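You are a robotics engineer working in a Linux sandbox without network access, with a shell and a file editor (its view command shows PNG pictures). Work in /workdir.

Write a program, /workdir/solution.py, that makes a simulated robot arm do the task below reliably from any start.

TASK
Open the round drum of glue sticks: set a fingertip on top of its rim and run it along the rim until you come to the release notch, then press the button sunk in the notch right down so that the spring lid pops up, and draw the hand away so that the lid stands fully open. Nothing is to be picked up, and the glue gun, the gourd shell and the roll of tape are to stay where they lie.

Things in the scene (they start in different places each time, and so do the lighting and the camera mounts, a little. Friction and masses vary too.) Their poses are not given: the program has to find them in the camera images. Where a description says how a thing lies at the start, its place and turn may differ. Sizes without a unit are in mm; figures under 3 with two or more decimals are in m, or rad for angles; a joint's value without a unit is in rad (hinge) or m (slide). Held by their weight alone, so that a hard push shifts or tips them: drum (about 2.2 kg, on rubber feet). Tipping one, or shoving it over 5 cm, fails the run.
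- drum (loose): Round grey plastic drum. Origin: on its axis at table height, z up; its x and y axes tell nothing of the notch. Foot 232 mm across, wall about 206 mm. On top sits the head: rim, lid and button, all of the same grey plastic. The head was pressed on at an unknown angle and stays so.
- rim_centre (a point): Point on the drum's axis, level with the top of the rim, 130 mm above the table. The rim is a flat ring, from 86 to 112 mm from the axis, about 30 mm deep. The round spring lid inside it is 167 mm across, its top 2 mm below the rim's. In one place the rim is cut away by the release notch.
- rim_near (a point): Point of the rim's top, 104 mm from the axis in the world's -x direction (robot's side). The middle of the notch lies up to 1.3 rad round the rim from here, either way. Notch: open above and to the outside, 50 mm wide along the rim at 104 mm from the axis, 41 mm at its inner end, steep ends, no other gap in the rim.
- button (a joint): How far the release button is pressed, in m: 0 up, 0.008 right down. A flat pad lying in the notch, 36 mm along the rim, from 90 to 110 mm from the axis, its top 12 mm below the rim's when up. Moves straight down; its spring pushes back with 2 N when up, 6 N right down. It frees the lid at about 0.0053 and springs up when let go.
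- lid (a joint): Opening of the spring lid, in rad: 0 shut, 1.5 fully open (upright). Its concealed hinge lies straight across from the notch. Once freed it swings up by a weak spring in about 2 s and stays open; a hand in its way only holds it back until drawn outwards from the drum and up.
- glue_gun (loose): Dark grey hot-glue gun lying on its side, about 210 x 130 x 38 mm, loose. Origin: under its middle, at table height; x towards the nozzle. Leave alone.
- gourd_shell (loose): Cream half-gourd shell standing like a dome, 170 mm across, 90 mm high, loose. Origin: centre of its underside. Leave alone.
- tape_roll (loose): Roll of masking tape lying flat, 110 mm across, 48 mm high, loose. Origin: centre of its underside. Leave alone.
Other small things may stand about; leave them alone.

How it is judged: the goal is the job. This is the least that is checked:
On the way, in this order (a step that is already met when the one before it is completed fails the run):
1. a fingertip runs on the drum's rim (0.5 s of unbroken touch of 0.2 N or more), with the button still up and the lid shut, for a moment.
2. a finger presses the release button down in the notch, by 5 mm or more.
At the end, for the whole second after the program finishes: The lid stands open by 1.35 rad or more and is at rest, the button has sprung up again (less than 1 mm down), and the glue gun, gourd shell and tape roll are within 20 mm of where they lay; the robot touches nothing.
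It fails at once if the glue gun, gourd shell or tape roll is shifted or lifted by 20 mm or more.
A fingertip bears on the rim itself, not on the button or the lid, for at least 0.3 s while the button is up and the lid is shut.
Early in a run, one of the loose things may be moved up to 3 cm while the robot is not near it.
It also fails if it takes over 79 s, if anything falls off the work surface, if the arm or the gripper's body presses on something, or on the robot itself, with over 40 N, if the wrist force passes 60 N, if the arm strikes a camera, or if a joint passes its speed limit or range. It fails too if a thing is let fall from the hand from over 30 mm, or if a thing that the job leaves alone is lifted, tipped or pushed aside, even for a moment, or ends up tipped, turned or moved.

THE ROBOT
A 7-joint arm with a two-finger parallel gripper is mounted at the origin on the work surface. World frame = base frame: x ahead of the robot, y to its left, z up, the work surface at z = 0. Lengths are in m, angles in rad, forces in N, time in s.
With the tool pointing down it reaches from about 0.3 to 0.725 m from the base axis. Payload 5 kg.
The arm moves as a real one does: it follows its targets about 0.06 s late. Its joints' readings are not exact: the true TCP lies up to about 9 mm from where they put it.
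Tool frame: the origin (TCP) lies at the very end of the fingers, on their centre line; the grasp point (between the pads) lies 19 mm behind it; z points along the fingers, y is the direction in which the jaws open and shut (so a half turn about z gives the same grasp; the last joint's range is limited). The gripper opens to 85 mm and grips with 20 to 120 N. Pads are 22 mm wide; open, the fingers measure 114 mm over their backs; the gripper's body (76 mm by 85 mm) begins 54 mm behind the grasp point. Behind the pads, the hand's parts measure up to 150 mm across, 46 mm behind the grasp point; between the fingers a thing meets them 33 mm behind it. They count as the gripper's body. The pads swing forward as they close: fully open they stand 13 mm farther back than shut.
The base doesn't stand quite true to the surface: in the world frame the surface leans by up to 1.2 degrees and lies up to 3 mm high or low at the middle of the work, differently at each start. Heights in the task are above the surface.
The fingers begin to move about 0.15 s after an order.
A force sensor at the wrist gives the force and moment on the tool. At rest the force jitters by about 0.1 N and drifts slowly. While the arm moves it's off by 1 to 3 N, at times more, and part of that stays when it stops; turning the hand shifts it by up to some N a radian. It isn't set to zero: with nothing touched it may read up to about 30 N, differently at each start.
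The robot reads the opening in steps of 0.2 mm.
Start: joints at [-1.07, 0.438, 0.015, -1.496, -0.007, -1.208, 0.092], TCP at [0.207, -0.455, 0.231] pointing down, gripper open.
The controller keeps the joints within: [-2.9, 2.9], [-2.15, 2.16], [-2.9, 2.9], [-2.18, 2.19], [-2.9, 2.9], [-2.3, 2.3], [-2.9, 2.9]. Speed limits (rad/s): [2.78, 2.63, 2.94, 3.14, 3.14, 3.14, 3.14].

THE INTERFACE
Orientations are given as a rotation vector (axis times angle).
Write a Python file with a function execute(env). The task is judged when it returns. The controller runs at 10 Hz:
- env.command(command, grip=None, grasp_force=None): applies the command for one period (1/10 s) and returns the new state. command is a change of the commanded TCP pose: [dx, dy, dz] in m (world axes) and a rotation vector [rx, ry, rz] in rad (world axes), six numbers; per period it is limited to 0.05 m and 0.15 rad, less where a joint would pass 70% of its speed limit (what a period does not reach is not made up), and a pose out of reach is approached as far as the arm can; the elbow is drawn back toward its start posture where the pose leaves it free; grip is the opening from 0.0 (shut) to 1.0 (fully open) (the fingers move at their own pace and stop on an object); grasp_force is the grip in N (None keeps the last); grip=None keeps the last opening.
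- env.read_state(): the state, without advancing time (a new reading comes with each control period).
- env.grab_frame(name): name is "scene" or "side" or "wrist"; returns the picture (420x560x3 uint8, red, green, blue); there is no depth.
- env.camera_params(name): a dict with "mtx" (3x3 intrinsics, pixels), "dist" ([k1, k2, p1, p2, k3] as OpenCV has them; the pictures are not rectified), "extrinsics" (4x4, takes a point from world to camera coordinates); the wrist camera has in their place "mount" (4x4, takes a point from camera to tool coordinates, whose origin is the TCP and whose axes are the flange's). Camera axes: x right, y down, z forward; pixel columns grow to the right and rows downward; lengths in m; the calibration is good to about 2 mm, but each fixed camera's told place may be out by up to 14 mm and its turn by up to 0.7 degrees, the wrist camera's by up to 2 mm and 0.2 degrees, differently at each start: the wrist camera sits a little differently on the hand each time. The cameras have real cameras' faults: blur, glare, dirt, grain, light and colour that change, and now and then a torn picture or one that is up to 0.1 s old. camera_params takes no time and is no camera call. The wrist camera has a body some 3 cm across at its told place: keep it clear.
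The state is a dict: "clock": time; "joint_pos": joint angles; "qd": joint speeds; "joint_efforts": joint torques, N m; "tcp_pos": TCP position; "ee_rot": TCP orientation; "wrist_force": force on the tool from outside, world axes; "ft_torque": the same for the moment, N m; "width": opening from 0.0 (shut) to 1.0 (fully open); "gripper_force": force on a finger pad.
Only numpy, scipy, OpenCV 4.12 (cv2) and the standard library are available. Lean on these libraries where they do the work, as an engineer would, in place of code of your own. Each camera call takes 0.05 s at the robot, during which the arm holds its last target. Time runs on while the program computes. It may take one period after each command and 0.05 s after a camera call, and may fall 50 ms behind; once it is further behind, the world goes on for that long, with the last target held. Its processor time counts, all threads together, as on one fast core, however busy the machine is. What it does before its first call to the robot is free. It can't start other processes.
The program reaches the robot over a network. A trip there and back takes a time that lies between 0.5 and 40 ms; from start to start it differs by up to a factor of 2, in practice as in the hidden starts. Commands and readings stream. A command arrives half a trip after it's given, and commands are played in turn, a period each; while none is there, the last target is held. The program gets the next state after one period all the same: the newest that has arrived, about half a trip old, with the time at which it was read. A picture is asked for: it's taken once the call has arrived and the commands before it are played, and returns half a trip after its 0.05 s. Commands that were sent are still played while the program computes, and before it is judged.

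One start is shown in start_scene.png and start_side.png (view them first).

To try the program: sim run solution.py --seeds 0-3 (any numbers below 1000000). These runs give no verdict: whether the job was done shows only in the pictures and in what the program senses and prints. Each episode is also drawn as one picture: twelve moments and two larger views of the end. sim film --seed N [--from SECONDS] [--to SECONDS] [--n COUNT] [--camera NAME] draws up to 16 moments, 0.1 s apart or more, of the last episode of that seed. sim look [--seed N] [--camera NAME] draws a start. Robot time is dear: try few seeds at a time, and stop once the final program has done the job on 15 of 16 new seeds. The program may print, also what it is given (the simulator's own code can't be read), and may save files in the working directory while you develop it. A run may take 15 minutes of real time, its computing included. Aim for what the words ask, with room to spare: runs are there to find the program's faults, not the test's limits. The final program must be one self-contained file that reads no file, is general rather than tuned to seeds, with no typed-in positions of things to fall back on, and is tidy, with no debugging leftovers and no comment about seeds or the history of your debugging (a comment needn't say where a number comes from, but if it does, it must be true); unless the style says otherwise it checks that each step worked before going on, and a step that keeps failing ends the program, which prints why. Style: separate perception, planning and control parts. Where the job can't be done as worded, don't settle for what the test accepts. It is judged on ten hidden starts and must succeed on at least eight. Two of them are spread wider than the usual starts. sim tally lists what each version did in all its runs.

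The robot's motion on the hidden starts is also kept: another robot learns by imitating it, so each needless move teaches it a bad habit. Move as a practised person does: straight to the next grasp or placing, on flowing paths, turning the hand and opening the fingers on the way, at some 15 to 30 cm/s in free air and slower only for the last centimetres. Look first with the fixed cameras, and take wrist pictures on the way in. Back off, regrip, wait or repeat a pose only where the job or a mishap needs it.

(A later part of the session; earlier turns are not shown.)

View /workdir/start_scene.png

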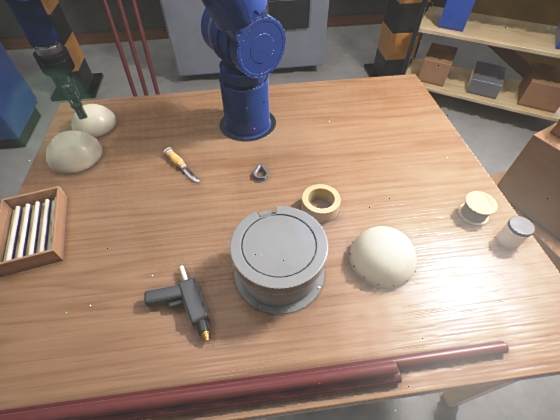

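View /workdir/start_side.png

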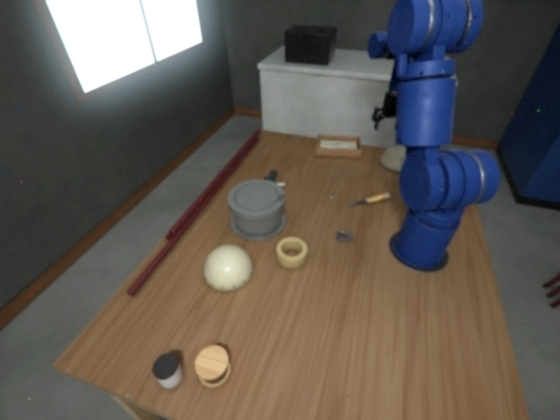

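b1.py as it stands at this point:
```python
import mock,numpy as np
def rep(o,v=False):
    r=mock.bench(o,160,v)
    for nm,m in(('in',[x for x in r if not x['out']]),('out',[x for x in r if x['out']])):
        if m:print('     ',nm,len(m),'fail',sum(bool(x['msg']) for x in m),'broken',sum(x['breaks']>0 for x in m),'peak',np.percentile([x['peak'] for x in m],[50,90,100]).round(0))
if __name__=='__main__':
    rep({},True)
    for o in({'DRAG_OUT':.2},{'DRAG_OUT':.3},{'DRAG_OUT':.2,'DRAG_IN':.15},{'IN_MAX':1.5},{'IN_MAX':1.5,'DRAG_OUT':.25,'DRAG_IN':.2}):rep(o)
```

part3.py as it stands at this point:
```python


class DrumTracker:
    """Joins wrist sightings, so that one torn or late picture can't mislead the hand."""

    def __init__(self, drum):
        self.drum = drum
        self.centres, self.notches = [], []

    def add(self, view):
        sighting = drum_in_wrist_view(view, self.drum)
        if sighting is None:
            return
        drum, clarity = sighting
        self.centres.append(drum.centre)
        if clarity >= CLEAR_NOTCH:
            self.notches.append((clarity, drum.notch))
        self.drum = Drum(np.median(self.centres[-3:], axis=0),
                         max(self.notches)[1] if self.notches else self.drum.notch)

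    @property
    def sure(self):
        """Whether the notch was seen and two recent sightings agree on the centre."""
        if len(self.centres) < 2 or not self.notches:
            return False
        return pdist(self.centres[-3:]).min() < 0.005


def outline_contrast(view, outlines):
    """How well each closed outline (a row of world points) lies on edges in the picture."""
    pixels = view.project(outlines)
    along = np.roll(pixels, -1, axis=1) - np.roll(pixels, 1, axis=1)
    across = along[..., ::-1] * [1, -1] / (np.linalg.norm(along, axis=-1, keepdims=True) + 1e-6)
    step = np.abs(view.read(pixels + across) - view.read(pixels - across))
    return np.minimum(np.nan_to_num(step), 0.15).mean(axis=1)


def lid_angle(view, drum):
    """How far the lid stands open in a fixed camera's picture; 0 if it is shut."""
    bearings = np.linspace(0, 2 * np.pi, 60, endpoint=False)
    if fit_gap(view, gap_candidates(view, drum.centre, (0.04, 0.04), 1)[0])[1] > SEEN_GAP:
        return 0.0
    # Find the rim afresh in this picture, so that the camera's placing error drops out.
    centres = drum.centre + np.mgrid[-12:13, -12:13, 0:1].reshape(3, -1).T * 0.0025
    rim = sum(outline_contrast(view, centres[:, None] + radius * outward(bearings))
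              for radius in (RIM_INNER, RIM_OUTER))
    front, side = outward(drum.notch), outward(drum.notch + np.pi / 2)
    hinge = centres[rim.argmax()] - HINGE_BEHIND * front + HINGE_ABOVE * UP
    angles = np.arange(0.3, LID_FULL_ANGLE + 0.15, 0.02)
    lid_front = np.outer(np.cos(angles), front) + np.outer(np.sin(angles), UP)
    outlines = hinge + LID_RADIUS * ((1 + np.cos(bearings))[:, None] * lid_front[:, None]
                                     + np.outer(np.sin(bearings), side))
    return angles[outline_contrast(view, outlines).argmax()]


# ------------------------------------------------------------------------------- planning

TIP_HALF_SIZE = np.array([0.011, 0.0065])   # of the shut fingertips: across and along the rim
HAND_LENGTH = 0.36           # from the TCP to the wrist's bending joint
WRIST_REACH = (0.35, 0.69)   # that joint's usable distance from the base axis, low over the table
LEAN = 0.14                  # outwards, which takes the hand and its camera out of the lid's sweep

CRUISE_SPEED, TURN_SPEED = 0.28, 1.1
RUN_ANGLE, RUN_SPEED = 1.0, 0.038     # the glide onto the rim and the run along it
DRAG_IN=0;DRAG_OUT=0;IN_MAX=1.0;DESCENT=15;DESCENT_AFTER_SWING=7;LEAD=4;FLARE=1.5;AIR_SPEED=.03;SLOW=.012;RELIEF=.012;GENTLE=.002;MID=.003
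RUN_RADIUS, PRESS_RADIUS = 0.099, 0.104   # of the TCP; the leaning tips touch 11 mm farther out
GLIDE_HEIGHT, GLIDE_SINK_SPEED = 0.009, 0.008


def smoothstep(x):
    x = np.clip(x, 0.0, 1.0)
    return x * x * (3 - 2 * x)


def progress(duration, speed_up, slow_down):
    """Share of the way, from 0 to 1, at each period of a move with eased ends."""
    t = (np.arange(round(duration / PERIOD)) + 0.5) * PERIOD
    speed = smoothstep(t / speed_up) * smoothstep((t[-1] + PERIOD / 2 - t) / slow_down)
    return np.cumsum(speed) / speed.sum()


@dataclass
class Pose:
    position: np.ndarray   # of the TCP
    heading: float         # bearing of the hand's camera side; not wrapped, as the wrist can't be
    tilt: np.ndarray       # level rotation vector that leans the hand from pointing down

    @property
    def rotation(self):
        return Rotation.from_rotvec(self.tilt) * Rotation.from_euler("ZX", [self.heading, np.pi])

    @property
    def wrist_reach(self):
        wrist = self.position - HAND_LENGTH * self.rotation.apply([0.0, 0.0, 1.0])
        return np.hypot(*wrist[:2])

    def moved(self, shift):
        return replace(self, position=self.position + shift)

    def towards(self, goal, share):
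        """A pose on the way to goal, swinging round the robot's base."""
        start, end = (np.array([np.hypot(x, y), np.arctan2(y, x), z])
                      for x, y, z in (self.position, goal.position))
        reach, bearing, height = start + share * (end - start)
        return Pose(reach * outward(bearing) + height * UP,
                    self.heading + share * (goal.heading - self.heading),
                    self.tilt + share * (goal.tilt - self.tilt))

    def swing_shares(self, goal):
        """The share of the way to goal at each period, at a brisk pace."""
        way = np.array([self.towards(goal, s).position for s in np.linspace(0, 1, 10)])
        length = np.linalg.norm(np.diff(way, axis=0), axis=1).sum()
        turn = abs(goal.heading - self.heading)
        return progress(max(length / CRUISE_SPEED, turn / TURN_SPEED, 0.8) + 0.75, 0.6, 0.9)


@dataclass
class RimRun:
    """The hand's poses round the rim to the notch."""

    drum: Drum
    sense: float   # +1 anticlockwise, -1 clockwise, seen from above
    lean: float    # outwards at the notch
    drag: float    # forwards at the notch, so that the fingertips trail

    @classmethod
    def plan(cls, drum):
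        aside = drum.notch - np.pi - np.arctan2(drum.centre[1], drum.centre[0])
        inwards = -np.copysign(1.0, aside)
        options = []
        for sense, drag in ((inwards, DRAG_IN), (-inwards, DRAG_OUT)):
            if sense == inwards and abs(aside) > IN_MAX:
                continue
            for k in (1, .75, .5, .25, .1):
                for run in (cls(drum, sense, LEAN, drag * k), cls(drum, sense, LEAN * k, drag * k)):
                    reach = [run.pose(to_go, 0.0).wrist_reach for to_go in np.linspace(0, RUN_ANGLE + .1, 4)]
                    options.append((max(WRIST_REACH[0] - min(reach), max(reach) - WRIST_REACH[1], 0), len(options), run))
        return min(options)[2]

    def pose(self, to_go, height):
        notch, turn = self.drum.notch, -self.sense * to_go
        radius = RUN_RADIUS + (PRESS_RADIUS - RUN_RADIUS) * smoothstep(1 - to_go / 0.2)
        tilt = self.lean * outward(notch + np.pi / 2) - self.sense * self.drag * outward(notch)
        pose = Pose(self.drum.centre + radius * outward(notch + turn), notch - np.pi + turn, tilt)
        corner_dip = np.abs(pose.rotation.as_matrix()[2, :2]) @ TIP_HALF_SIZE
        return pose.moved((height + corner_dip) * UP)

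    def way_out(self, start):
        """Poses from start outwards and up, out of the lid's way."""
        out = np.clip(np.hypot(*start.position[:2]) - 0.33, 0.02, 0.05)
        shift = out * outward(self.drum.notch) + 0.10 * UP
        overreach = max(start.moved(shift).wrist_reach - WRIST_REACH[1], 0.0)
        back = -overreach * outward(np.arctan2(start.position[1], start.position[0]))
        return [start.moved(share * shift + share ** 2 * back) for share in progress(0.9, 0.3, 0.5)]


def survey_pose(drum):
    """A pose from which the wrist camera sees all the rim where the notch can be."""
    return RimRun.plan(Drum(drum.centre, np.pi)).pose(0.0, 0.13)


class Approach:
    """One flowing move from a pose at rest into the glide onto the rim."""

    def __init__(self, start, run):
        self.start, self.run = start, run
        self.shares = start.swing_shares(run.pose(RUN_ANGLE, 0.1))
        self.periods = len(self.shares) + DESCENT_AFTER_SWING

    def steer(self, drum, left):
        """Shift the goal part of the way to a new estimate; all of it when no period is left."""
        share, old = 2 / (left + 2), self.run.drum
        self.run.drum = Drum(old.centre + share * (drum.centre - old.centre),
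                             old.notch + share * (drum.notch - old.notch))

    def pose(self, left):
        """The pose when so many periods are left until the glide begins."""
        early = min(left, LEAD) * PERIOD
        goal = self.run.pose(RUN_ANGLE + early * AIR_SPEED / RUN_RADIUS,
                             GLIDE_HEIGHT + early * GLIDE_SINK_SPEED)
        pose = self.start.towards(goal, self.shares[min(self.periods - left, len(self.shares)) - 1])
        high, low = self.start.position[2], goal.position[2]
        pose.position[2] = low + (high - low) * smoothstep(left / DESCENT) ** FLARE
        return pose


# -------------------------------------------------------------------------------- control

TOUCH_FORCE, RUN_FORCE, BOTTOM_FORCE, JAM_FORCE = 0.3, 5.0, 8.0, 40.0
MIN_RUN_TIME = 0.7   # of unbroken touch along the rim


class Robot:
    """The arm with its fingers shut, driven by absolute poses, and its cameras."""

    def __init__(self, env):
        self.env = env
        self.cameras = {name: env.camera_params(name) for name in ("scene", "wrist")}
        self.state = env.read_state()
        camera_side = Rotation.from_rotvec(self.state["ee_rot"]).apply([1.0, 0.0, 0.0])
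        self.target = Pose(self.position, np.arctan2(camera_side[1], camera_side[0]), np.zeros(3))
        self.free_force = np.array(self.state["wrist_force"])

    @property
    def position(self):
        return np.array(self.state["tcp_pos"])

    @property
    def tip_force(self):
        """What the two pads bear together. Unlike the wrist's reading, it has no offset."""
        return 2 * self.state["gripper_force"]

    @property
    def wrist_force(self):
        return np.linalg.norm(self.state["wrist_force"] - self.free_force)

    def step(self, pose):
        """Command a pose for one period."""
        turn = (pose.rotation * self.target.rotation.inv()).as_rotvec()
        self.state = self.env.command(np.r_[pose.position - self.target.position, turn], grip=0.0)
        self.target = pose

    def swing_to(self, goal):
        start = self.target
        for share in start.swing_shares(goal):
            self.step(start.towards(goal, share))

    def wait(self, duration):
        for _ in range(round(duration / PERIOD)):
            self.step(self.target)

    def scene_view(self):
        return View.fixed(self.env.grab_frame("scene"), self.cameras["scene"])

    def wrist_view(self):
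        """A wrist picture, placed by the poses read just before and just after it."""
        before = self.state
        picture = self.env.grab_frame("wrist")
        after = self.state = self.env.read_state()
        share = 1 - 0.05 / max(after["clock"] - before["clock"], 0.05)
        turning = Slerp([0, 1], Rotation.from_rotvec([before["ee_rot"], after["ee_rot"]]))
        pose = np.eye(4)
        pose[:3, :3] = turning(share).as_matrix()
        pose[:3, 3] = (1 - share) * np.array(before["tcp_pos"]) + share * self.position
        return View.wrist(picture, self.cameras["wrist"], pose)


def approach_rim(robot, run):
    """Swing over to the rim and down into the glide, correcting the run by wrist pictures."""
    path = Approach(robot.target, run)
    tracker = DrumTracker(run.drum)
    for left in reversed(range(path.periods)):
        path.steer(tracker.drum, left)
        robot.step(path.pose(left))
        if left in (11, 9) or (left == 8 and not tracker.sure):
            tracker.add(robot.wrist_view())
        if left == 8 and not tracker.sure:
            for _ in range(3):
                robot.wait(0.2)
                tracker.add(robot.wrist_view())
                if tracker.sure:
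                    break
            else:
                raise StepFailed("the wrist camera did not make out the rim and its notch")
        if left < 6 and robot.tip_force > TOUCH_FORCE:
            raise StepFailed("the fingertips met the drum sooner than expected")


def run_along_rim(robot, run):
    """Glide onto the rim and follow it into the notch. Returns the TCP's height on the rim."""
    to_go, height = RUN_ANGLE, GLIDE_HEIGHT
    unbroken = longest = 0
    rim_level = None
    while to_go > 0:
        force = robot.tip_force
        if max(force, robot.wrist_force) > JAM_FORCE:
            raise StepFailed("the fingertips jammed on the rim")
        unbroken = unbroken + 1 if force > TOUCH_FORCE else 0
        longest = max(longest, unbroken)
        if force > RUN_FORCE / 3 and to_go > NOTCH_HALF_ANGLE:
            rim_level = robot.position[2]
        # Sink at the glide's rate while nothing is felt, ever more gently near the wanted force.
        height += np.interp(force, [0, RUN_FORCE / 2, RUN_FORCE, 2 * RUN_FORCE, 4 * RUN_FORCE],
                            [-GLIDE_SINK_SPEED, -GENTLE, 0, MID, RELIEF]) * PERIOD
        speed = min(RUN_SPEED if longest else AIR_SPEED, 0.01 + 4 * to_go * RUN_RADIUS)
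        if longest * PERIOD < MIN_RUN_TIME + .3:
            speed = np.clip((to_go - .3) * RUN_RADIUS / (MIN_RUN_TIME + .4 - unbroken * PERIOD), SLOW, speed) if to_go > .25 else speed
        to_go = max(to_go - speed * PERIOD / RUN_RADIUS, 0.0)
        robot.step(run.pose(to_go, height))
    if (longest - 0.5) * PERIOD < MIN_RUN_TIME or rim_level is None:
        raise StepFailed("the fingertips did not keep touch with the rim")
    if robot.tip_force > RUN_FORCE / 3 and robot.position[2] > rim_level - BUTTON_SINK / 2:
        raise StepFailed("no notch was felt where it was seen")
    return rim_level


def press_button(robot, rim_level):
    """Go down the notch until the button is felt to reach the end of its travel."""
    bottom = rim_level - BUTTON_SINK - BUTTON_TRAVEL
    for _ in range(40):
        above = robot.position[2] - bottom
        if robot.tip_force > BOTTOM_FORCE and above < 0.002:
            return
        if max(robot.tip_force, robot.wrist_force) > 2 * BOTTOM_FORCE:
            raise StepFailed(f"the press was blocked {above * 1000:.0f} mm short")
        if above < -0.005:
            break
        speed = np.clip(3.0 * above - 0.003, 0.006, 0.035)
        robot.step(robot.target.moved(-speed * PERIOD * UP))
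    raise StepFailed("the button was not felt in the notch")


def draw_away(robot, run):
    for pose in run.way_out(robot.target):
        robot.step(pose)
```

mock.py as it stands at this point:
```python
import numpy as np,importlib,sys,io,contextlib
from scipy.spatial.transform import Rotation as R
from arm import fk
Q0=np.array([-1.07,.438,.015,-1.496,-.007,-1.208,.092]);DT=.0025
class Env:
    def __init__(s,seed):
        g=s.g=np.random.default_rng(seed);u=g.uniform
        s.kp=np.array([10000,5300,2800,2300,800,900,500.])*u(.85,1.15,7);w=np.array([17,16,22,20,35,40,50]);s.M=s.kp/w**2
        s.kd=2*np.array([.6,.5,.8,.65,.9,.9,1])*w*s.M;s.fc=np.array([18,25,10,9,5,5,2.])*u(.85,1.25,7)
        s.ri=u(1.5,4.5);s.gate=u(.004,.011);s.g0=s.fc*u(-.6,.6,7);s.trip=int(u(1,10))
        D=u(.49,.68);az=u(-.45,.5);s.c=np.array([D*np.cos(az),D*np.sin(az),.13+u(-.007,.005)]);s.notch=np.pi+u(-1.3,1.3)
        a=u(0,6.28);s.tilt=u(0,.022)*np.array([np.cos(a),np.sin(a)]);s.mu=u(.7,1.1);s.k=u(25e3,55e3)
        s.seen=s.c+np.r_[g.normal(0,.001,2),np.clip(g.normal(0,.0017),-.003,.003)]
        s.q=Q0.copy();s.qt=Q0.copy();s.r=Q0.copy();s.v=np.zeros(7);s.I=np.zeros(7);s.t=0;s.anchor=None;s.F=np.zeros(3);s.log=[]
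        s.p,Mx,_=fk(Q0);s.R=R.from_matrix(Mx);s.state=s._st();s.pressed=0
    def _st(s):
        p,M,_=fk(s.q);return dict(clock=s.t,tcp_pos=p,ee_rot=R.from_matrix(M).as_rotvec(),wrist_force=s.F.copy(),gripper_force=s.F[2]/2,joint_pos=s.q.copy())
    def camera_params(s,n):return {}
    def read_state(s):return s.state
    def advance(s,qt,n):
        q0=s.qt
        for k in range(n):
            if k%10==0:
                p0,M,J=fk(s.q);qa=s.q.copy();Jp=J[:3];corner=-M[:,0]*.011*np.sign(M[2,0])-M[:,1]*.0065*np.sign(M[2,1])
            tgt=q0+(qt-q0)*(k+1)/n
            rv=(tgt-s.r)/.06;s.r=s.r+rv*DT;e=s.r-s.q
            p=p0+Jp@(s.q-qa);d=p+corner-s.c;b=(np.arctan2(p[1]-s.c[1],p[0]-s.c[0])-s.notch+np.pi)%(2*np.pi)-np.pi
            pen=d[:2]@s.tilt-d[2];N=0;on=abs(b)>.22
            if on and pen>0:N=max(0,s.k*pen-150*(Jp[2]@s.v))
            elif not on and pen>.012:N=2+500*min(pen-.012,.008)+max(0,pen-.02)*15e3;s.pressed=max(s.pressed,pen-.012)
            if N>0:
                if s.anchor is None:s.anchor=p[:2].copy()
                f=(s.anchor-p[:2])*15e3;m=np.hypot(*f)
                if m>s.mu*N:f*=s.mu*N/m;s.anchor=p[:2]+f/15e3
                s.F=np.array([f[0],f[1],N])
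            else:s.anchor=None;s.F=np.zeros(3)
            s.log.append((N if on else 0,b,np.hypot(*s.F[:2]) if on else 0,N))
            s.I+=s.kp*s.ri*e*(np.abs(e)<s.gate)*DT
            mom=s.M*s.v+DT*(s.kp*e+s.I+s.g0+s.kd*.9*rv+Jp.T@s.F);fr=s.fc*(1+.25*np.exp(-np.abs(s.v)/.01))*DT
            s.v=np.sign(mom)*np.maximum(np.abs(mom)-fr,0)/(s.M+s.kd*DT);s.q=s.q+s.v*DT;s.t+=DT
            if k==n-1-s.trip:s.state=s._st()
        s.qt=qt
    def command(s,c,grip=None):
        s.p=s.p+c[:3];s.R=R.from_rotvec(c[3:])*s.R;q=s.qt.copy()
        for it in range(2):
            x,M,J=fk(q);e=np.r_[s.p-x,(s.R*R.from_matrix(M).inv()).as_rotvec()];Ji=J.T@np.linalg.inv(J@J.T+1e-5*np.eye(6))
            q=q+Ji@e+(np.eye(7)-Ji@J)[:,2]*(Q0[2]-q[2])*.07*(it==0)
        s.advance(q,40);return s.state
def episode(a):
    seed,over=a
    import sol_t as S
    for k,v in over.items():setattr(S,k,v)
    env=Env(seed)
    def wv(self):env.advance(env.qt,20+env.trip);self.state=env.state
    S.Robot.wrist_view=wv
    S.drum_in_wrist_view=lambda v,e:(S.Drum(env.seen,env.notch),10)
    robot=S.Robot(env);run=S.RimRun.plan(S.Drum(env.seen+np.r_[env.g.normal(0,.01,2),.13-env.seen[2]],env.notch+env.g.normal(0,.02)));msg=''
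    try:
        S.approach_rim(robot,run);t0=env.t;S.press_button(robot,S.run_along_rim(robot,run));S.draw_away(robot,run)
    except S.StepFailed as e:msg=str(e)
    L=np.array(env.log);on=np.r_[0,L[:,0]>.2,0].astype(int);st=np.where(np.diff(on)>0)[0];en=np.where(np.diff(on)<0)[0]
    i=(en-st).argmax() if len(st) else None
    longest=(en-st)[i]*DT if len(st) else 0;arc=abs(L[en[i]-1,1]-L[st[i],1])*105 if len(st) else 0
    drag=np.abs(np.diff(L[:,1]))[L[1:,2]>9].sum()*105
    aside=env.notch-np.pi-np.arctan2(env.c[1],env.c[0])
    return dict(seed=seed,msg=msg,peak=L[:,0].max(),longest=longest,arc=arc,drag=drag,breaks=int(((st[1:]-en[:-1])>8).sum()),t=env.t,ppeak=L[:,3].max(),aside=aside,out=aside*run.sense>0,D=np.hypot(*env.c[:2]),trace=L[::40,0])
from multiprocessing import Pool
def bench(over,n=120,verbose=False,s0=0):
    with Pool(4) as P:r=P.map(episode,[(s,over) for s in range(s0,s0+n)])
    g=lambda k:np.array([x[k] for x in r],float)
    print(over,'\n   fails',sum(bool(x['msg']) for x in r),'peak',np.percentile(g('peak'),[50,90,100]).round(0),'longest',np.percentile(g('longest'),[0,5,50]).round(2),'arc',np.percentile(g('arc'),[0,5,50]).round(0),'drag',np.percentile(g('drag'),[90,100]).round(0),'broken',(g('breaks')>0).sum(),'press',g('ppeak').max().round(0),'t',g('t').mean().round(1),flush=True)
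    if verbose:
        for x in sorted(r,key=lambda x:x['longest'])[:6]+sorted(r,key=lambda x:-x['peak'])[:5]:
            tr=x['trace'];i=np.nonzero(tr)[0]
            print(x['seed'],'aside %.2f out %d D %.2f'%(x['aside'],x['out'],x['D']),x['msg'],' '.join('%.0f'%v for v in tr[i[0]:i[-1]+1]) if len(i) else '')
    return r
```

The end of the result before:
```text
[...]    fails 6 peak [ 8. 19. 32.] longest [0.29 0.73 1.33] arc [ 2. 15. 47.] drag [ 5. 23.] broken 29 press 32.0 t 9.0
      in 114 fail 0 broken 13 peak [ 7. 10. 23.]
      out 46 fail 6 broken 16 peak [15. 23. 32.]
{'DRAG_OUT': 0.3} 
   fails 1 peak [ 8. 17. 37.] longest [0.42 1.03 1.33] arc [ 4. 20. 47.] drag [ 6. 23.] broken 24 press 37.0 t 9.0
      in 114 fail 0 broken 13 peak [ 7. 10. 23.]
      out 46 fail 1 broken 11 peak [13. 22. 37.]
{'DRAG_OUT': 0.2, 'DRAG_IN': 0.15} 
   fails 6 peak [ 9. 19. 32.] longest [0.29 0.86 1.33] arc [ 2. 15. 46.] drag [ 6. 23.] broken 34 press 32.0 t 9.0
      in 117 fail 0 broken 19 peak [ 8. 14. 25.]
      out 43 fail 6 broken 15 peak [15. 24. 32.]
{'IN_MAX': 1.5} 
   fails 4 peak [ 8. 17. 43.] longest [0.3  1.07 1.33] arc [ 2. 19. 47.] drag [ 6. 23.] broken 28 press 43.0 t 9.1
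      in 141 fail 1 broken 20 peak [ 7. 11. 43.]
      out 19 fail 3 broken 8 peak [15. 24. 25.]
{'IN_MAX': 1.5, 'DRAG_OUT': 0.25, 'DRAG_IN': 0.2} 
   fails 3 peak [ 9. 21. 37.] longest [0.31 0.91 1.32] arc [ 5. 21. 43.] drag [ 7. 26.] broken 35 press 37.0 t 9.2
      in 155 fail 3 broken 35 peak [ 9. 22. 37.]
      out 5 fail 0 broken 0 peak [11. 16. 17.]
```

```bash
cd /workdir; python3 - <<'E'
s=open('part3.py').read()
a=s.index("        options = []");b=s.index("    def pose(self, to_go")
s=s[:a]+'''        options = [cls(drum, inwards, lean, drag) for drag in (0.0, 0.1, 0.2, 0.3)
                   for lean in np.linspace(LEAN, 0.02, 5) if abs(aside) < IN_MAX]
        options += [cls(drum, -inwards, LEAN, drag) for drag in (0.3, 0.2, 0.1, 0.0)]
        return min(options, key=cls.strain)

    def strain(self):
        """How far the run would take the wrist out of its reach."""
        reach = [self.pose(to_go, 0.0).wrist_reach for to_go in np.linspace(0, RUN_ANGLE + 0.1, 4)]
        return max(WRIST_REACH[0] - min(reach), max(reach) - WRIST_REACH[1], 0.0)

'''+s[b:]
s=s.replace("IN_MAX=1.0","IN_MAX=1.9")
open('part3.py','w').write(s)
E
cat part[1-4].py > sol_t.py; export OMP_NUM_THREADS=1; python3 - <<'E'
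from b1 import *
r=mock.bench({},320,True)
for lo,hi in((0,.15),(.15,.3),(.3,.6),(.6,1),(1,1.3),(1.3,1.55),(1.55,2)):
    m=[x for x in r if lo<=abs(x['aside'])<hi]
    print(lo,len(m),'out',sum(x['out'] for x in m),'fail',sum(bool(x['msg']) for x in m),'broken',sum(x['breaks']>0 for x in m),'peak',np.percentile([x['peak'] for x in m],[50,90,100]).round(0),'arc',np.percentile([x['arc'] for x in m],[0,10,50]).round(0))
for x in [x for x in r if x['breaks']][:25]:
    tr=x['trace'];i=np.nonzero(tr)[0]
    print(x['seed'],'aside %.2f out %d D %.2f'%(x['aside'],x['out'],x['D']),x['msg'],' '.join('%.0f'%v for v in tr[i[0]:i[-1]+1]))
E
```

```text
{} 
   fails 1 peak [ 8. 14. 43.] longest [0.3  1.2  1.36] arc [ 2. 32. 47.] drag [ 1. 23.] broken 46 press 43.0 t 9.2
92 aside 1.50 out 0 D 0.54 the fingertips jammed on the rim 19 34 38
80 aside 0.05 out 0 D 0.52  7 10 16 21 12 6 1 1 3 1 2 4 4
309 aside -1.45 out 0 D 0.68  3 4 5 5 5 6 6 6 7 6 6 6 6 6 6 6
296 aside -1.29 out 0 D 0.68  2 5 5 7 3 4 4 4 5 5 5 5 5
100 aside -0.55 out 0 D 0.65  4 5 4 4 4 5 5 3 0 0 0 0 5 2 2 4 3 3 3 4 4 5
298 aside 0.97 out 0 D 0.56  3 5 6 6 7 7 7 6 6 6 5
92 aside 1.50 out 0 D 0.54 the fingertips jammed on the rim 19 34 38
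116 aside 1.40 out 0 D 0.51  28 31 9 3 1 2 3 3 3 3 3 4 4
30 aside 1.45 out 0 D 0.57  12 30 10 2 0 0 0 6 3 2 3 4 4 5 5 5 6 6 5 5
297 aside 1.52 out 0 D 0.58  30 13 10 8 7 7 6 6 6 6 6 6 6 6
259 aside 1.27 out 0 D 0.51  20 29 9 0 0 0 7 3 2 3 4 5 5 6 6 6 7 5 5
0 39 out 3 fail 0 broken 7 peak [ 8. 21. 23.] arc [19. 35. 45.]
0.15 37 out 0 fail 0 broken 5 peak [ 8. 11. 17.] arc [29. 35. 50.]
0.3 72 out 0 fail 0 broken 5 peak [ 7. 10. 19.] arc [16. 39. 48.]
0.6 90 out 0 fail 0 broken 9 peak [ 7.  9. 25.] arc [27. 36. 47.]
1 50 out 0 fail 0 broken 11 peak [ 8. 19. 29.] arc [29. 32. 44.]
1.3 26 out 0 fail 1 broken 6 peak [ 9. 30. 43.] arc [ 2. 30. 42.]
1.55 6 out 0 fail 0 broken 3 peak [ 7. 26. 28.] arc [25. 31. 47.]
7 aside 1.05 out 0 D 0.50  7 7 2 0 1 4 4 4 5 5 6 6 6 6 6 6 6
14 aside 1.39 out 0 D 0.62  13 5 0 0 0 2 3 3 3 4 4 5 5 5 6 6
22 aside 0.12 out 0 D 0.62  4 3 2 2 3 4 4 4 5 5 5 5 5 5 5 5 5
27 aside 0.89 out 0 D 0.64  5 7 7 5 2 0 0 1 2 3 3 3 4 4 5 5 5 6 6 6
30 aside 1.45 out 0 D 0.57  12 30 10 2 0 0 0 6 3 2 3 4 4 5 5 5 6 6 5 5
32 aside -1.59 out 0 D 0.64  2 1 2 0 0 0 0 0 0 0 2 4 4 4 5 6 6 6 6 6 7 6 6
38 aside 0.39 out 0 D 0.52  12 2 1 0 3 4 4 4 5 5 5 6 6 6 6 6 6 6
47 aside 0.12 out 0 D 0.63  4 0 0 0 0 4 3 3 4 5 6 6 6 6 6 6 6 6 5 5
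54 aside 1.04 out 0 D 0.55  6 2 4 5 6 7 7 7 7 7 6 6 5 5
70 aside 0.04 out 0 D 0.53  8 12 17 21 22 10 6 2 1 3 4 0 1
72 aside 1.21 out 0 D 0.50  2 0 3 7 6 5 5 5 5 5 5 5 6 5 4 5 6
73 aside -0.67 out 0 D 0.62  7 0 0 5 5 5 5 6 6 6 6 6 6 5 5 5 5 5 5 5
75 aside 1.34 out 0 D 0.57  8 0 0 0 0 6 4 4 6 6 7 7 7 6 6 6 5 4
80 aside 0.05 out 0 D 0.52  7 10 16 21 12 6 1 1 3 1 2 4 4
90 aside 0.05 out 0 D 0.57  9 15 21 16 5 0 0 0 0 0 1 4 4 6 19 18 13 12 11 10 10 8 7
94 aside -0.25 out 0 D 0.59  4 3 3 2 0 0 0 10 6 2 3 3 4 4 4 5 5 7 5 5 6
100 aside -0.55 out 0 D 0.65  4 5 4 4 4 5 5 3 0 0 0 0 5 2 2 4 3 3 3 4 4 5
109 aside 1.42 out 0 D 0.66  5 13 2 0 0 0 0 3 5 6 7 7 7 7 7 7 7 6 5
122 aside 0.51 out 0 D 0.55  11 0 0 0 0 10 3 3 4 6 6 6 6 6 6 5 5 4
123 aside 1.03 out 0 D 0.53  4 0 0 0 0 0 2 5 6 7 7 7 7 6 5 5 5 4 3 3
141 aside 0.92 out 0 D 0.65  6 5 5 1 0 0 0 4 4 4 4 5 5 5 5 5 6 5 5 6
147 aside 0.66 out 0 D 0.54  6 0 0 0 4 4 3 3 3 4 4 4 4 5 5 5 5 5 5
157 aside 1.35 out 0 D 0.50  12 20 22 8 0 0 0 0 10 1 5 7 6 6 7 7 6 6 6 5 4
178 aside 1.19 out 0 D 0.52  20 5 0 0 0 5 5 4 4 4 4 4 4 4 5 5 4
185 aside 0.62 out 0 D 0.54  18 3 0 0 0 6 9 9 9 8 7 6 5 4 4 4 4 4
```

```bash
cd /workdir; export OMP_NUM_THREADS=1; cat > opt.py <<'E'
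import mock,numpy as np
from multiprocessing import Pool
B=dict(GLIDE_HEIGHT=(.006,.014),GLIDE_SINK_SPEED=(.004,.012),AIR_SPEED=(.02,.06),RUN_SPEED=(.03,.055),A0=(1.1,1.35),LEAD=(3,9),FLARE=(1,2.2),GENTLE=(.0005,.004),MID=(.001,.007),RELIEF=(.006,.025),RUN_FORCE=(4,6.5),SLOW=(.012,.03))
lo,hi=np.array(list(B.values())).T
def mk(x):
    o=dict(zip(B,map(float,lo+(hi-lo)*x)));o['LEAD']=round(o['LEAD']);o['RUN_ANGLE']=o['A0']-o['LEAD']*.1*o['AIR_SPEED']/.099;return o
def cost(r):return np.mean([bool(x['msg'])*6+x['peak']/10+max(0,x['peak']-20)/8+(x['breaks']>0)*.7+x['drag']/10+max(0,45-x['arc'])/20+x['t']*.2 for x in r])
g=np.random.default_rng(0);m=np.full(len(B),.5);sd=np.full(len(B),.28)
with Pool(4) as P:
  for it in range(9):
    X=np.clip(m+sd*g.normal(size=(24,len(B))),0,1)
    C=np.array([cost(P.map(mock.episode,[(s,mk(x)) for s in range(1000+it*48,1048+it*48)])) for x in X])
    E=X[np.argsort(C)[:6]];m=E.mean(0);sd=.6*sd+.4*E.std(0)+.01
    print(it,np.sort(C)[[0,5,12]].round(2),{k:round(v,4) for k,v in mk(m).items()},flush=True)
print(sd.round(2))
mock.bench(mk(m),320,True)
E
time python3 opt.py
```

```text
0 [2.88 3.14 3.83] {'GLIDE_HEIGHT': 0.0109, 'GLIDE_SINK_SPEED': 0.0089, 'AIR_SPEED': 0.0329, 'RUN_SPEED': 0.037, 'A0': 1.2298, 'LEAD': 6, 'FLARE': 1.4249, 'GENTLE': 0.0024, 'MID': 0.0044, 'RELIEF': 0.0131, 'RUN_FORCE': 5.0098, 'SLOW': 0.0211, 'RUN_ANGLE': 1.0306}
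1 [3.07 3.55 4.15] {'GLIDE_HEIGHT': 0.0109, 'GLIDE_SINK_SPEED': 0.0099, 'AIR_SPEED': 0.0402, 'RUN_SPEED': 0.0372, 'A0': 1.242, 'LEAD': 5, 'FLARE': 1.4409, 'GENTLE': 0.002, 'MID': 0.0048, 'RELIEF': 0.0138, 'RUN_FORCE': 5.1617, 'SLOW': 0.0207, 'RUN_ANGLE': 1.0389}
2 [2.75 2.91 3.15] {'GLIDE_HEIGHT': 0.0101, 'GLIDE_SINK_SPEED': 0.009, 'AIR_SPEED': 0.04, 'RUN_SPEED': 0.0354, 'A0': 1.2817, 'LEAD': 4, 'FLARE': 1.3462, 'GENTLE': 0.0017, 'MID': 0.0048, 'RELIEF': 0.012, 'RUN_FORCE': 5.3391, 'SLOW': 0.0234, 'RUN_ANGLE': 1.1199}
3 [2.83 3.03 3.37] {'GLIDE_HEIGHT': 0.01, 'GLIDE_SINK_SPEED': 0.0085, 'AIR_SPEED': 0.0415, 'RUN_SPEED': 0.036, 'A0': 1.2688, 'LEAD': 4, 'FLARE': 1.2996, 'GENTLE': 0.0017, 'MID': 0.0056, 'RELIEF': 0.0104, 'RUN_FORCE': 5.1482, 'SLOW': 0.0242, 'RUN_ANGLE': 1.1012}
4 [2.76 2.8  2.9 ] {'GLIDE_HEIGHT': 0.01, 'GLIDE_SINK_SPEED': 0.0086, 'AIR_SPEED': 0.04, 'RUN_SPEED': 0.0368, 'A0': 1.2792, 'LEAD': 3, 'FLARE': 1.3181, 'GENTLE': 0.0019, 'MID': 0.0053, 'RELIEF': 0.0108, 'RUN_FORCE': 5.316, 'SLOW': 0.025, 'RUN_ANGLE': 1.1579}
5 [2.76 2.95 3.22] {'GLIDE_HEIGHT': 0.0104, 'GLIDE_SINK_SPEED': 0.0093, 'AIR_SPEED': 0.0404, 'RUN_SPEED': 0.0353, 'A0': 1.2834, 'LEAD': 3, 'FLARE': 1.2914, 'GENTLE': 0.0018, 'MID': 0.006, 'RELIEF': 0.0125, 'RUN_FORCE': 5.099, 'SLOW': 0.0225, 'RUN_ANGLE': 1.1609}
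6 [2.87 2.92 3.19] {'GLIDE_HEIGHT': 0.0094, 'GLIDE_SINK_SPEED': 0.009, 'AIR_SPEED': 0.0419, 'RUN_SPEED': 0.0363, 'A0': 1.2837, 'LEAD': 3, 'FLARE': 1.2624, 'GENTLE': 0.0021, 'MID': 0.0064, 'RELIEF': 0.0105, 'RUN_FORCE': 5.1275, 'SLOW': 0.0226, 'RUN_ANGLE': 1.1569}
7 [3.1  3.19 3.27] {'GLIDE_HEIGHT': 0.01, 'GLIDE_SINK_SPEED': 0.0091, 'AIR_SPEED': 0.0434, 'RUN_SPEED': 0.0374, 'A0': 1.2823, 'LEAD': 4, 'FLARE': 1.1714, 'GENTLE': 0.0025, 'MID': 0.0063, 'RELIEF': 0.0122, 'RUN_FORCE': 5.4047, 'SLOW': 0.024, 'RUN_ANGLE': 1.107}
8 [3.   3.19 3.31] {'GLIDE_HEIGHT': 0.0111, 'GLIDE_SINK_SPEED': 0.0086, 'AIR_SPEED': 0.0401, 'RUN_SPEED': 0.0351, 'A0': 1.2898, 'LEAD': 4, 'FLARE': 1.0861, 'GENTLE': 0.0028, 'MID': 0.0068, 'RELIEF': 0.0115, 'RUN_FORCE': 5.2343, 'SLOW': 0.0244, 'RUN_ANGLE': 1.1279}
[0.17 0.13 0.15 0.18 0.19 0.1  0.14 0.24 0.12 0.15 0.14 0.17]
{'GLIDE_HEIGHT': 0.011071679161373554, 'GLIDE_SINK_SPEED': 0.008621936355164615, 'AIR_SPEED': 0.04005107997138441, 'RUN_SPEED': 0.03512699316970728, 'A0': 1.2897605651686683, 'LEAD': 4, 'FLARE': 1.0861316998134984, 'GENTLE': 0.002793312890055891, 'MID': 0.006829314977311037, 'RELIEF': 0.011487137934413024, 'RUN_FORCE': 5.234263908830546, 'SLOW': 0.024372930327626476, 'RUN_ANGLE': 1.1279380198297415} 
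   fails 0 peak [ 7.  9. 35.] longest [0.93 1.19 1.37] arc [23. 32. 45.] drag [0. 8.] broken 21 press 35.0 t 9.4
309 aside -1.45 out 0 D 0.68  4 3 4 5 5 6 6 6 6 5 5 5 6 6 6 6 6 6 6
59 aside 0.59 out 0 D 0.61  3 3 4 4 5 5 0 0 0 7 5 4 4 5 5 5 5 5
250 aside 0.21 out 0 D 0.66  3 6 8 8 7 7 6 6 5 5
157 aside 1.35 out 0 D 0.50  5 21 3 0 0 0 11 0 0 12 3 5 6 6 6 6 5 5 5 5
118 aside 0.65 out 0 D 0.61  6 5 6 6 7 6 6 6 6 5 6
308 aside 1.06 out 0 D 0.61  2 4 5 6 7 7 7 6 6 6 6
92 aside 1.50 out 0 D 0.54  27 30 12 2 0 0 0 0 0 5 6 6 5 5 5 5 5 5 4
297 aside 1.52 out 0 D 0.58  30 12 7 6 5 5 5 5 5 5 5 5 5 5 5
116 aside 1.40 out 0 D 0.51  11 10 4 1 2 3 4 4 4 5 5 5 5 5
299 aside 1.56 out 0 D 0.61  13 7 0 0 0 0 7 2 3 5 6 7 7 6 6 6 6 5
157 aside 1.35 out 0 D 0.50  5 21 3 0 0 0 11 0 0 12 3 5 6 6 6 6 5 5 5 5

real	8m20.042s
user	32m34.285s
sys	0m0.663s
```

```bash
cd /workdir; export OMP_NUM_THREADS=1; python3 - <<'E'
import mock,numpy as np
from multiprocessing import Pool
base=dict(GLIDE_HEIGHT=.0105,GLIDE_SINK_SPEED=.009,AIR_SPEED=.038,RUN_SPEED=.038,RUN_ANGLE=1.15,LEAD=3,FLARE=1.25,GENTLE=.002,MID=.006,RELIEF=.012,RUN_FORCE=5,SLOW=.024)
seeds=[]
for s in range(2000):
    e=mock.Env(s)
    if abs(e.notch-np.pi-np.arctan2(e.c[1],e.c[0]))>1.1:seeds.append(s)
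with Pool(4) as P:
  for im in(1.9,1.0):
    r=P.map(mock.episode,[(s,{**base,'IN_MAX':im}) for s in seeds])
    for lo,hi in((1.1,1.25),(1.25,1.42),(1.42,2)):
      for d0,d1 in((0,.56),(.56,.62),(.62,.7)):
        m=[x for x in r if lo<=abs(x['aside'])<hi and d0<x['D']<d1]
        print(im,lo,d0,len(m),'out',sum(x['out'] for x in m),'fail',sum(bool(x['msg']) for x in m),'broken',sum(x['breaks']>0 for x in m),'peak',np.percentile([x['peak'] for x in m],[50,90,100]).round(0),'drag %.0f'%max(x['drag'] for x in m),'t %.1f'%np.mean([x['t'] for x in m]))
E
```

```text
1.9 1.1 0 58 out 0 fail 0 broken 8 peak [ 8. 16. 30.] drag 7 t 9.6
1.9 1.1 0.56 45 out 0 fail 0 broken 6 peak [ 7.  9. 29.] drag 0 t 9.7
1.9 1.1 0.62 43 out 0 fail 0 broken 3 peak [ 7. 12. 21.] drag 1 t 9.7
1.9 1.25 0 35 out 0 fail 0 broken 17 peak [16. 29. 35.] drag 10 t 9.8
1.9 1.25 0.56 40 out 0 fail 1 broken 9 peak [ 7. 10. 30.] drag 1 t 9.7
1.9 1.25 0.62 38 out 0 fail 0 broken 8 peak [ 8. 17. 31.] drag 1 t 9.8
1.9 1.42 0 38 out 0 fail 8 broken 9 peak [ 8. 37. 44.] drag 19 t 9.3
1.9 1.42 0.56 34 out 0 fail 2 broken 11 peak [ 9. 34. 43.] drag 12 t 9.8
1.9 1.42 0.62 33 out 0 fail 0 broken 10 peak [ 9. 22. 28.] drag 6 t 10.1
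1.0 1.1 0 58 out 58 fail 37 broken 47 peak [19. 25. 33.] drag 15 t 7.6
1.0 1.1 0.56 45 out 45 fail 12 broken 17 peak [13. 20. 24.] drag 12 t 8.3
1.0 1.1 0.62 43 out 43 fail 12 broken 18 peak [13. 20. 26.] drag 11 t 8.5
1.0 1.25 0 35 out 35 fail 24 broken 26 peak [20. 27. 32.] drag 13 t 7.4
1.0 1.25 0.56 40 out 40 fail 12 broken 20 peak [14. 20. 33.] drag 12 t 8.4
1.0 1.25 0.62 38 out 38 fail 21 broken 26 peak [17. 20. 27.] drag 13 t 8.1
1.0 1.42 0 38 out 38 fail 23 broken 31 peak [17. 22. 30.] drag 14 t 7.9
1.0 1.42 0.56 34 out 34 fail 21 broken 27 peak [17. 21. 29.] drag 13 t 8.0
1.0 1.42 0.62 33 out 33 fail 18 broken 23 peak [18. 24. 25.] drag 19 t 8.4
```

```bash
cd /workdir; export OMP_NUM_THREADS=1; cat > b2.py <<'E'
import mock,numpy as np,sys
np.set_printoptions(precision=0,suppress=True,linewidth=200)
base=dict(GLIDE_HEIGHT=.0105,GLIDE_SINK_SPEED=.009,AIR_SPEED=.038,RUN_SPEED=.038,RUN_ANGLE=1.15,LEAD=3,FLARE=1.25,GENTLE=.002,MID=.006,RELIEF=.012,RUN_FORCE=5,SLOW=.024)
c=mock.Env.command
def cmd(s,*a,**k):
    q=s.qt.copy();r=c(s,*a,**k)
    if r['tcp_pos'][2]-s.c[2]<.05 and s.t<8:print('%.1f cz %.1f z %.1f N %.0f'%(s.t,(s.p[2]-s.c[2])*1e3,(r['tcp_pos'][2]-s.c[2])*1e3,s.F[2]),'qt.',(s.qt-q)[:6]*1e4,'v',s.v[:6]*1e3)
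    return r
mock.Env.command=cmd
for s in(92,157):
    r=mock.episode((s,base));print(r['aside'],r['D'],r['msg'],mock.Env(s).mu)
E
python3 b2.py
```

```text
4.2 cz 36.2 z 42.2 N 0 qt. [ 109.   69. -208.  -88.   97.  196.] v [ 118.   77. -218.  -99.   98.  199.]
4.3 cz 29.2 z 34.0 N 0 qt. [ 103.   66. -192.  -67.   93.  169.] v [ 105.   69. -197.  -72.   94.  173.]
4.4 cz 23.4 z 27.3 N 0 qt. [  97.   60. -177.  -45.   90.  137.] v [  96.   59. -179.  -47.   90.  142.]
4.5 cz 19.1 z 22.0 N 0 qt. [  90.   50. -162.  -21.   88.  101.] v [  90.   50. -164.  -24.   88.  108.]
4.6 cz 15.4 z 17.9 N 0 qt. [  76.   36. -248.  -20.  154.   96.] v [  79.   37. -230.  -17.  144.   97.]
4.7 cz 13.1 z 14.7 N 0 qt. [  69.   23. -233.   -5.  152.   64.] v [  69.   23. -242.   -7.  152.   69.]
4.8 cz 11.9 z 12.9 N 0 qt. [  63.   13. -221.    5.  150.   38.] v [  63.    9. -225.   -0.  150.   64.]
4.9 cz 11.1 z 12.1 N 0 qt. [  58.   10. -213.    6.  146.   31.] v [  58.    1. -214.   -0.  147.   52.]
5.0 cz 10.2 z 11.5 N 0 qt. [  55.    8. -207.   -2.  143.   33.] v [  55.   12. -207.   -0.  144.   47.]
5.1 cz 9.3 z 10.2 N 0 qt. [  52.    6. -200.  -10.  140.   35.] v [  52.   18. -201.   -0.  141.   45.]
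5.2 cz 8.5 z 9.2 N 0 qt. [  49.    3. -194.  -17.  137.   37.] v [  49.    0. -195.  -14.  138.   44.]
5.3 cz 7.6 z 8.4 N 0 qt. [  46.    1. -189.  -24.  134.   39.] v [  46.    0. -189.  -31.  135.   44.]
5.4 cz 6.7 z 7.4 N 0 qt. [  44.   -1. -183.  -31.  131.   41.] v [  44.    0. -184.  -32.  132.   44.]
5.5 cz 5.9 z 6.4 N 0 qt. [  42.   -3. -178.  -37.  128.   43.] v [  42.    0. -178.  -36.  129.   45.]
5.6 cz 5.0 z 5.3 N 0 qt. [  40.   -5. -173.  -44.  126.   45.] v [  40.    0. -173.  -43.  126.   46.]
5.7 cz 4.1 z 4.0 N 0 qt. [  39.   -7. -168.  -50.  123.   46.] v [  39.    0. -168.  -49.  123.   48.]
5.8 cz 3.2 z 3.0 N 24 qt. [  37.  -10. -163.  -56.  120.   48.] v [  42.   -0. -146.  -12.  158.   63.]
5.9 cz 4.4 z 2.9 N 33 qt. [  35.  -34. -154.  -37.  116.    4.] v [  39.   -0. -143.  -12.  158.   40.]
6.0 cz 5.6 z 3.2 N 19 qt. [  34.  -36. -150.  -42.  113.    5.] v [  33.  -32. -156.  -60.  102.    0.]
6.1 cz 6.8 z 3.3 N 11 qt. [  34.  -38. -146.  -48.  109.    7.] v [  27.  -48. -168. -100.   91.   -0.]
6.2 cz 7.6 z 3.4 N 2 qt. [  34.  -36. -143.  -57.  106.   18.] v [  28.  -41. -161.  -92.   96.   -0.]
6.3 cz 7.5 z 3.6 N 0 qt. [  34.  -28. -141.  -73.  104.   40.] v [  34.  -36. -143.  -71.  118.   -0.]
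6.4 cz 6.6 z 4.2 N 0 qt. [ 27.  -8. -99. -56.  73.  43.] v [  32.  -26. -101.  -47.   92.    0.]
6.5 cz 5.7 z 4.3 N 0 qt. [ 26.  -9. -94. -57.  70.  43.] v [ 27. -12. -87. -45.  81.  58.]
6.6 cz 4.8 z 3.7 N 0 qt. [ 26.  -9. -91. -59.  68.  44.] v [ 26. -10. -87. -52.  75.  58.]
6.7 cz 3.9 z 3.2 N 3 qt. [ 25. -10. -88. -61.  66.  45.] v [ 26. -22. -82. -47.  86.  68.]
6.8 cz 3.8 z 3.3 N 0 qt. [ 24. -20. -85. -53.  63.  27.] v [ 24. -23. -86. -59.  61.  30.]
6.9 cz 2.9 z 3.2 N 4 qt. [ 24. -12. -83. -64.  62.  46.] v [ 25. -20. -79. -52.  75.  59.]
7.0 cz 2.7 z 3.2 N 5 qt. [ 23. -21. -80. -57.  60.  29.] v [ 24. -21. -79. -54.  59.  32.]
7.1 cz 2.7 z 3.1 N 5 qt. [ 23. -23. -77. -58.  58.  28.] v [ 23. -24. -78. -59.  57.  29.]
7.2 cz 2.7 z 3.1 N 5 qt. [ 23. -25. -75. -59.  56.  27.] v [ 23. -25. -76. -61.  55.  28.]
7.3 cz 2.7 z 3.0 N 5 qt. [ 23. -26. -73. -60.  54.  28.] v [ 23. -25. -74. -62.  54.  28.]
7.4 cz 2.7 z 3.0 N 5 qt. [ 23. -26. -71. -62.  53.  28.] v [ 23. -26. -72. -63.  52.  27.]
7.5 cz 2.8 z 2.9 N 5 qt. [ 23. -27. -69. -63.  51.  28.] v [ 22. -27. -69. -64.  51.  28.]
7.6 cz 2.8 z 2.9 N 5 qt. [ 23. -28. -67. -64.  50.  29.] v [ 22. -27. -67. -65.  49.  29.]
7.7 cz 2.7 z 2.8 N 5 qt. [ 23. -28. -65. -66.  48.  30.] v [ 23. -28. -65. -66.  48.  30.]
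7.8 cz 2.7 z 2.7 N 5 qt. [  39.  -44. -105. -104.   78.   48.] v [ 35. -40. -97. -95.  74.  47.]
7.9 cz 2.7 z 2.2 N 0 qt. [  30.  -42. -101.  -99.   74.   43.] v [  35.  -39. -107. -119.   72.   42.]
1.4955891654444546 0.541103082126462  1.0790786941603856
4.2 cz 36.4 z 42.1 N 0 qt. [ 114.   95. -209.  -79.   69.  209.] v [ 125.  105. -218.  -86.   79.  212.]
4.3 cz 29.0 z 33.4 N 0 qt. [ 107.   89. -192.  -61.   68.  182.] v [ 109.   92. -195.  -62.   74.  186.]
4.4 cz 22.7 z 26.4 N 0 qt. [  99.   79. -175.  -41.   68.  149.] v [  98.   76. -175.  -42.   71.  154.]
4.5 cz 18.0 z 20.9 N 0 qt. [  92.   65. -159.  -20.   68.  112.] v [  91.   64. -159.  -21.   70.  117.]
4.6 cz 14.0 z 16.5 N 0 qt. [  86.   43. -247.  -28.  137.  105.] v [  86.   46. -229.  -24.  129.  106.]
4.7 cz 11.5 z 13.1 N 0 qt. [  79.   26. -231.  -14.  138.   70.] v [  80.   25. -241.  -19.  139.   74.]
4.8 cz 10.3 z 11.1 N 0 qt. [  73.   12. -217.   -4.  136.   40.] v [  73.    8. -221.   -1.  137.   44.]
4.9 cz 9.4 z 10.6 N 0 qt. [  69.    7. -207.   -4.  133.   31.] v [  69.    0. -206.   -0.  134.   32.]
5.0 cz 8.5 z 10.0 N 0 qt. [  66.    5. -200.  -10.  130.   32.] v [  66.    9. -199.  -15.  131.   32.]
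5.1 cz 7.7 z 8.4 N 0 qt. [  63.    4. -194.  -16.  127.   34.] v [  63.   16. -194.  -21.  128.   34.]
5.2 cz 6.8 z 7.0 N 0 qt. [  60.    2. -188.  -22.  125.   35.] v [  60.    0. -188.  -21.  125.   35.]
5.3 cz 5.9 z 6.2 N 0 qt. [  57.    0. -182.  -28.  122.   37.] v [  58.    0. -183.  -27.  122.   37.]
5.4 cz 5.1 z 5.4 N 0 qt. [  55.   -2. -177.  -34.  119.   38.] v [  55.    0. -177.  -33.  120.   38.]
5.5 cz 4.2 z 4.4 N 0 qt. [  53.   -3. -171.  -39.  117.   40.] v [  53.    0. -172.  -39.  117.   40.]
5.6 cz 3.3 z 3.3 N 0 qt. [  51.   -5. -166.  -45.  114.   41.] v [  52.    0. -167.  -44.  115.   41.]
5.7 cz 2.4 z 2.1 N 0 qt. [  50.   -7. -161.  -50.  112.   43.] v [  50.    0. -162.  -49.  112.   43.]
5.8 cz 1.5 z 0.9 N 18 qt. [  49.   -9. -157.  -55.  109.   44.] v [  51.   -0. -144.  -24.  147.   87.]
5.9 cz 2.5 z 0.8 N 21 qt. [  46.  -33. -149.  -40.  106.    4.] v [  52.   -1. -135.  -10.  127.   32.]
6.0 cz 3.7 z 1.1 N 8 qt. [  45.  -38. -145.  -41.  103.   -1.] v [  41.  -44. -165.  -88.   52.    0.]
6.1 cz 4.1 z 1.2 N 0 qt. [  46.  -31. -142.  -54.  100.   17.] v [  37.  -53. -164. -103.   79.   -0.]
6.2 cz 3.2 z 1.7 N 0 qt. [  41.  -10. -121.  -60.   85.   44.] v [  42.  -30. -124.  -54.   95.    0.]
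6.3 cz 2.3 z 1.8 N 0 qt. [  38.   -8. -109.  -57.   77.   43.] v [  41.   -6. -103.  -40.   84.   26.]
6.4 cz 1.4 z 1.0 N 12 qt. [ 35.  -7. -98. -54.  69.  41.] v [ 38.  -8. -90. -30.  88.  72.]
6.5 cz 2.1 z 1.4 N 0 qt. [ 34. -28. -94. -40.  66.   5.] v [ 33. -31. -96. -53.  51.   0.]
6.6 cz 1.2 z 1.6 N 0 qt. [ 32.  -7. -86. -54.  61.  41.] v [ 31. -19. -89. -57.  62.  50.]
6.7 cz 0.3 z 0.9 N 15 qt. [ 31.  -8. -83. -56.  60.  41.] v [ 32.  -6. -77. -28.  80.  70.]
6.8 cz 1.1 z 1.2 N 2 qt. [ 30. -30. -80. -39.  56.   2.] v [ 31. -23. -82. -50.  39.   0.]
6.9 cz 0.8 z 1.1 N 5 qt. [ 30. -17. -78. -52.  56.  28.] v [ 29. -25. -80. -56.  57.  34.]
7.0 cz 0.8 z 1.1 N 6 qt. [ 30. -21. -76. -51.  54.  22.] v [ 30. -21. -76. -49.  55.  25.]
7.1 cz 0.9 z 1.1 N 6 qt. [ 29. -23. -74. -52.  52.  21.] v [ 30. -21. -74. -50.  51.  20.]
7.2 cz 1.0 z 1.1 N 6 qt. [ 29. -25. -72. -52.  50.  20.] v [ 29. -24. -73. -55.  49.  17.]
7.3 cz 1.1 z 1.1 N 5 qt. [ 29. -25. -69. -54.  49.  21.] v [ 29. -25. -70. -57.  48.  20.]
7.4 cz 1.1 z 1.1 N 5 qt. [ 29. -25. -67. -56.  47.  23.] v [ 29. -25. -68. -57.  47.  22.]
7.5 cz 1.1 z 1.1 N 5 qt. [ 29. -26. -65. -57.  46.  24.] v [ 29. -25. -66. -57.  46.  24.]
7.6 cz 1.1 z 1.1 N 5 qt. [ 29. -26. -64. -58.  45.  25.] v [ 29. -26. -64. -58.  45.  24.]
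7.7 cz 1.1 z 1.1 N 5 qt. [  50.  -40. -103.  -92.   72.   39.] v [ 45. -37. -95. -83.  69.  40.]
7.8 cz 1.2 z 1.1 N 0 qt. [  51.  -42. -100.  -94.   70.   39.] v [  55.  -43. -106. -111.   64.   10.]
7.9 cz 0.2 z 0.3 N 0 qt. [  39.  -28.  -96. -101.   70.   58.] v [  45.  -30.  -99. -109.   70.   63.]
1.3507895465420248 0.499407462558494  1.0137989902792175
```

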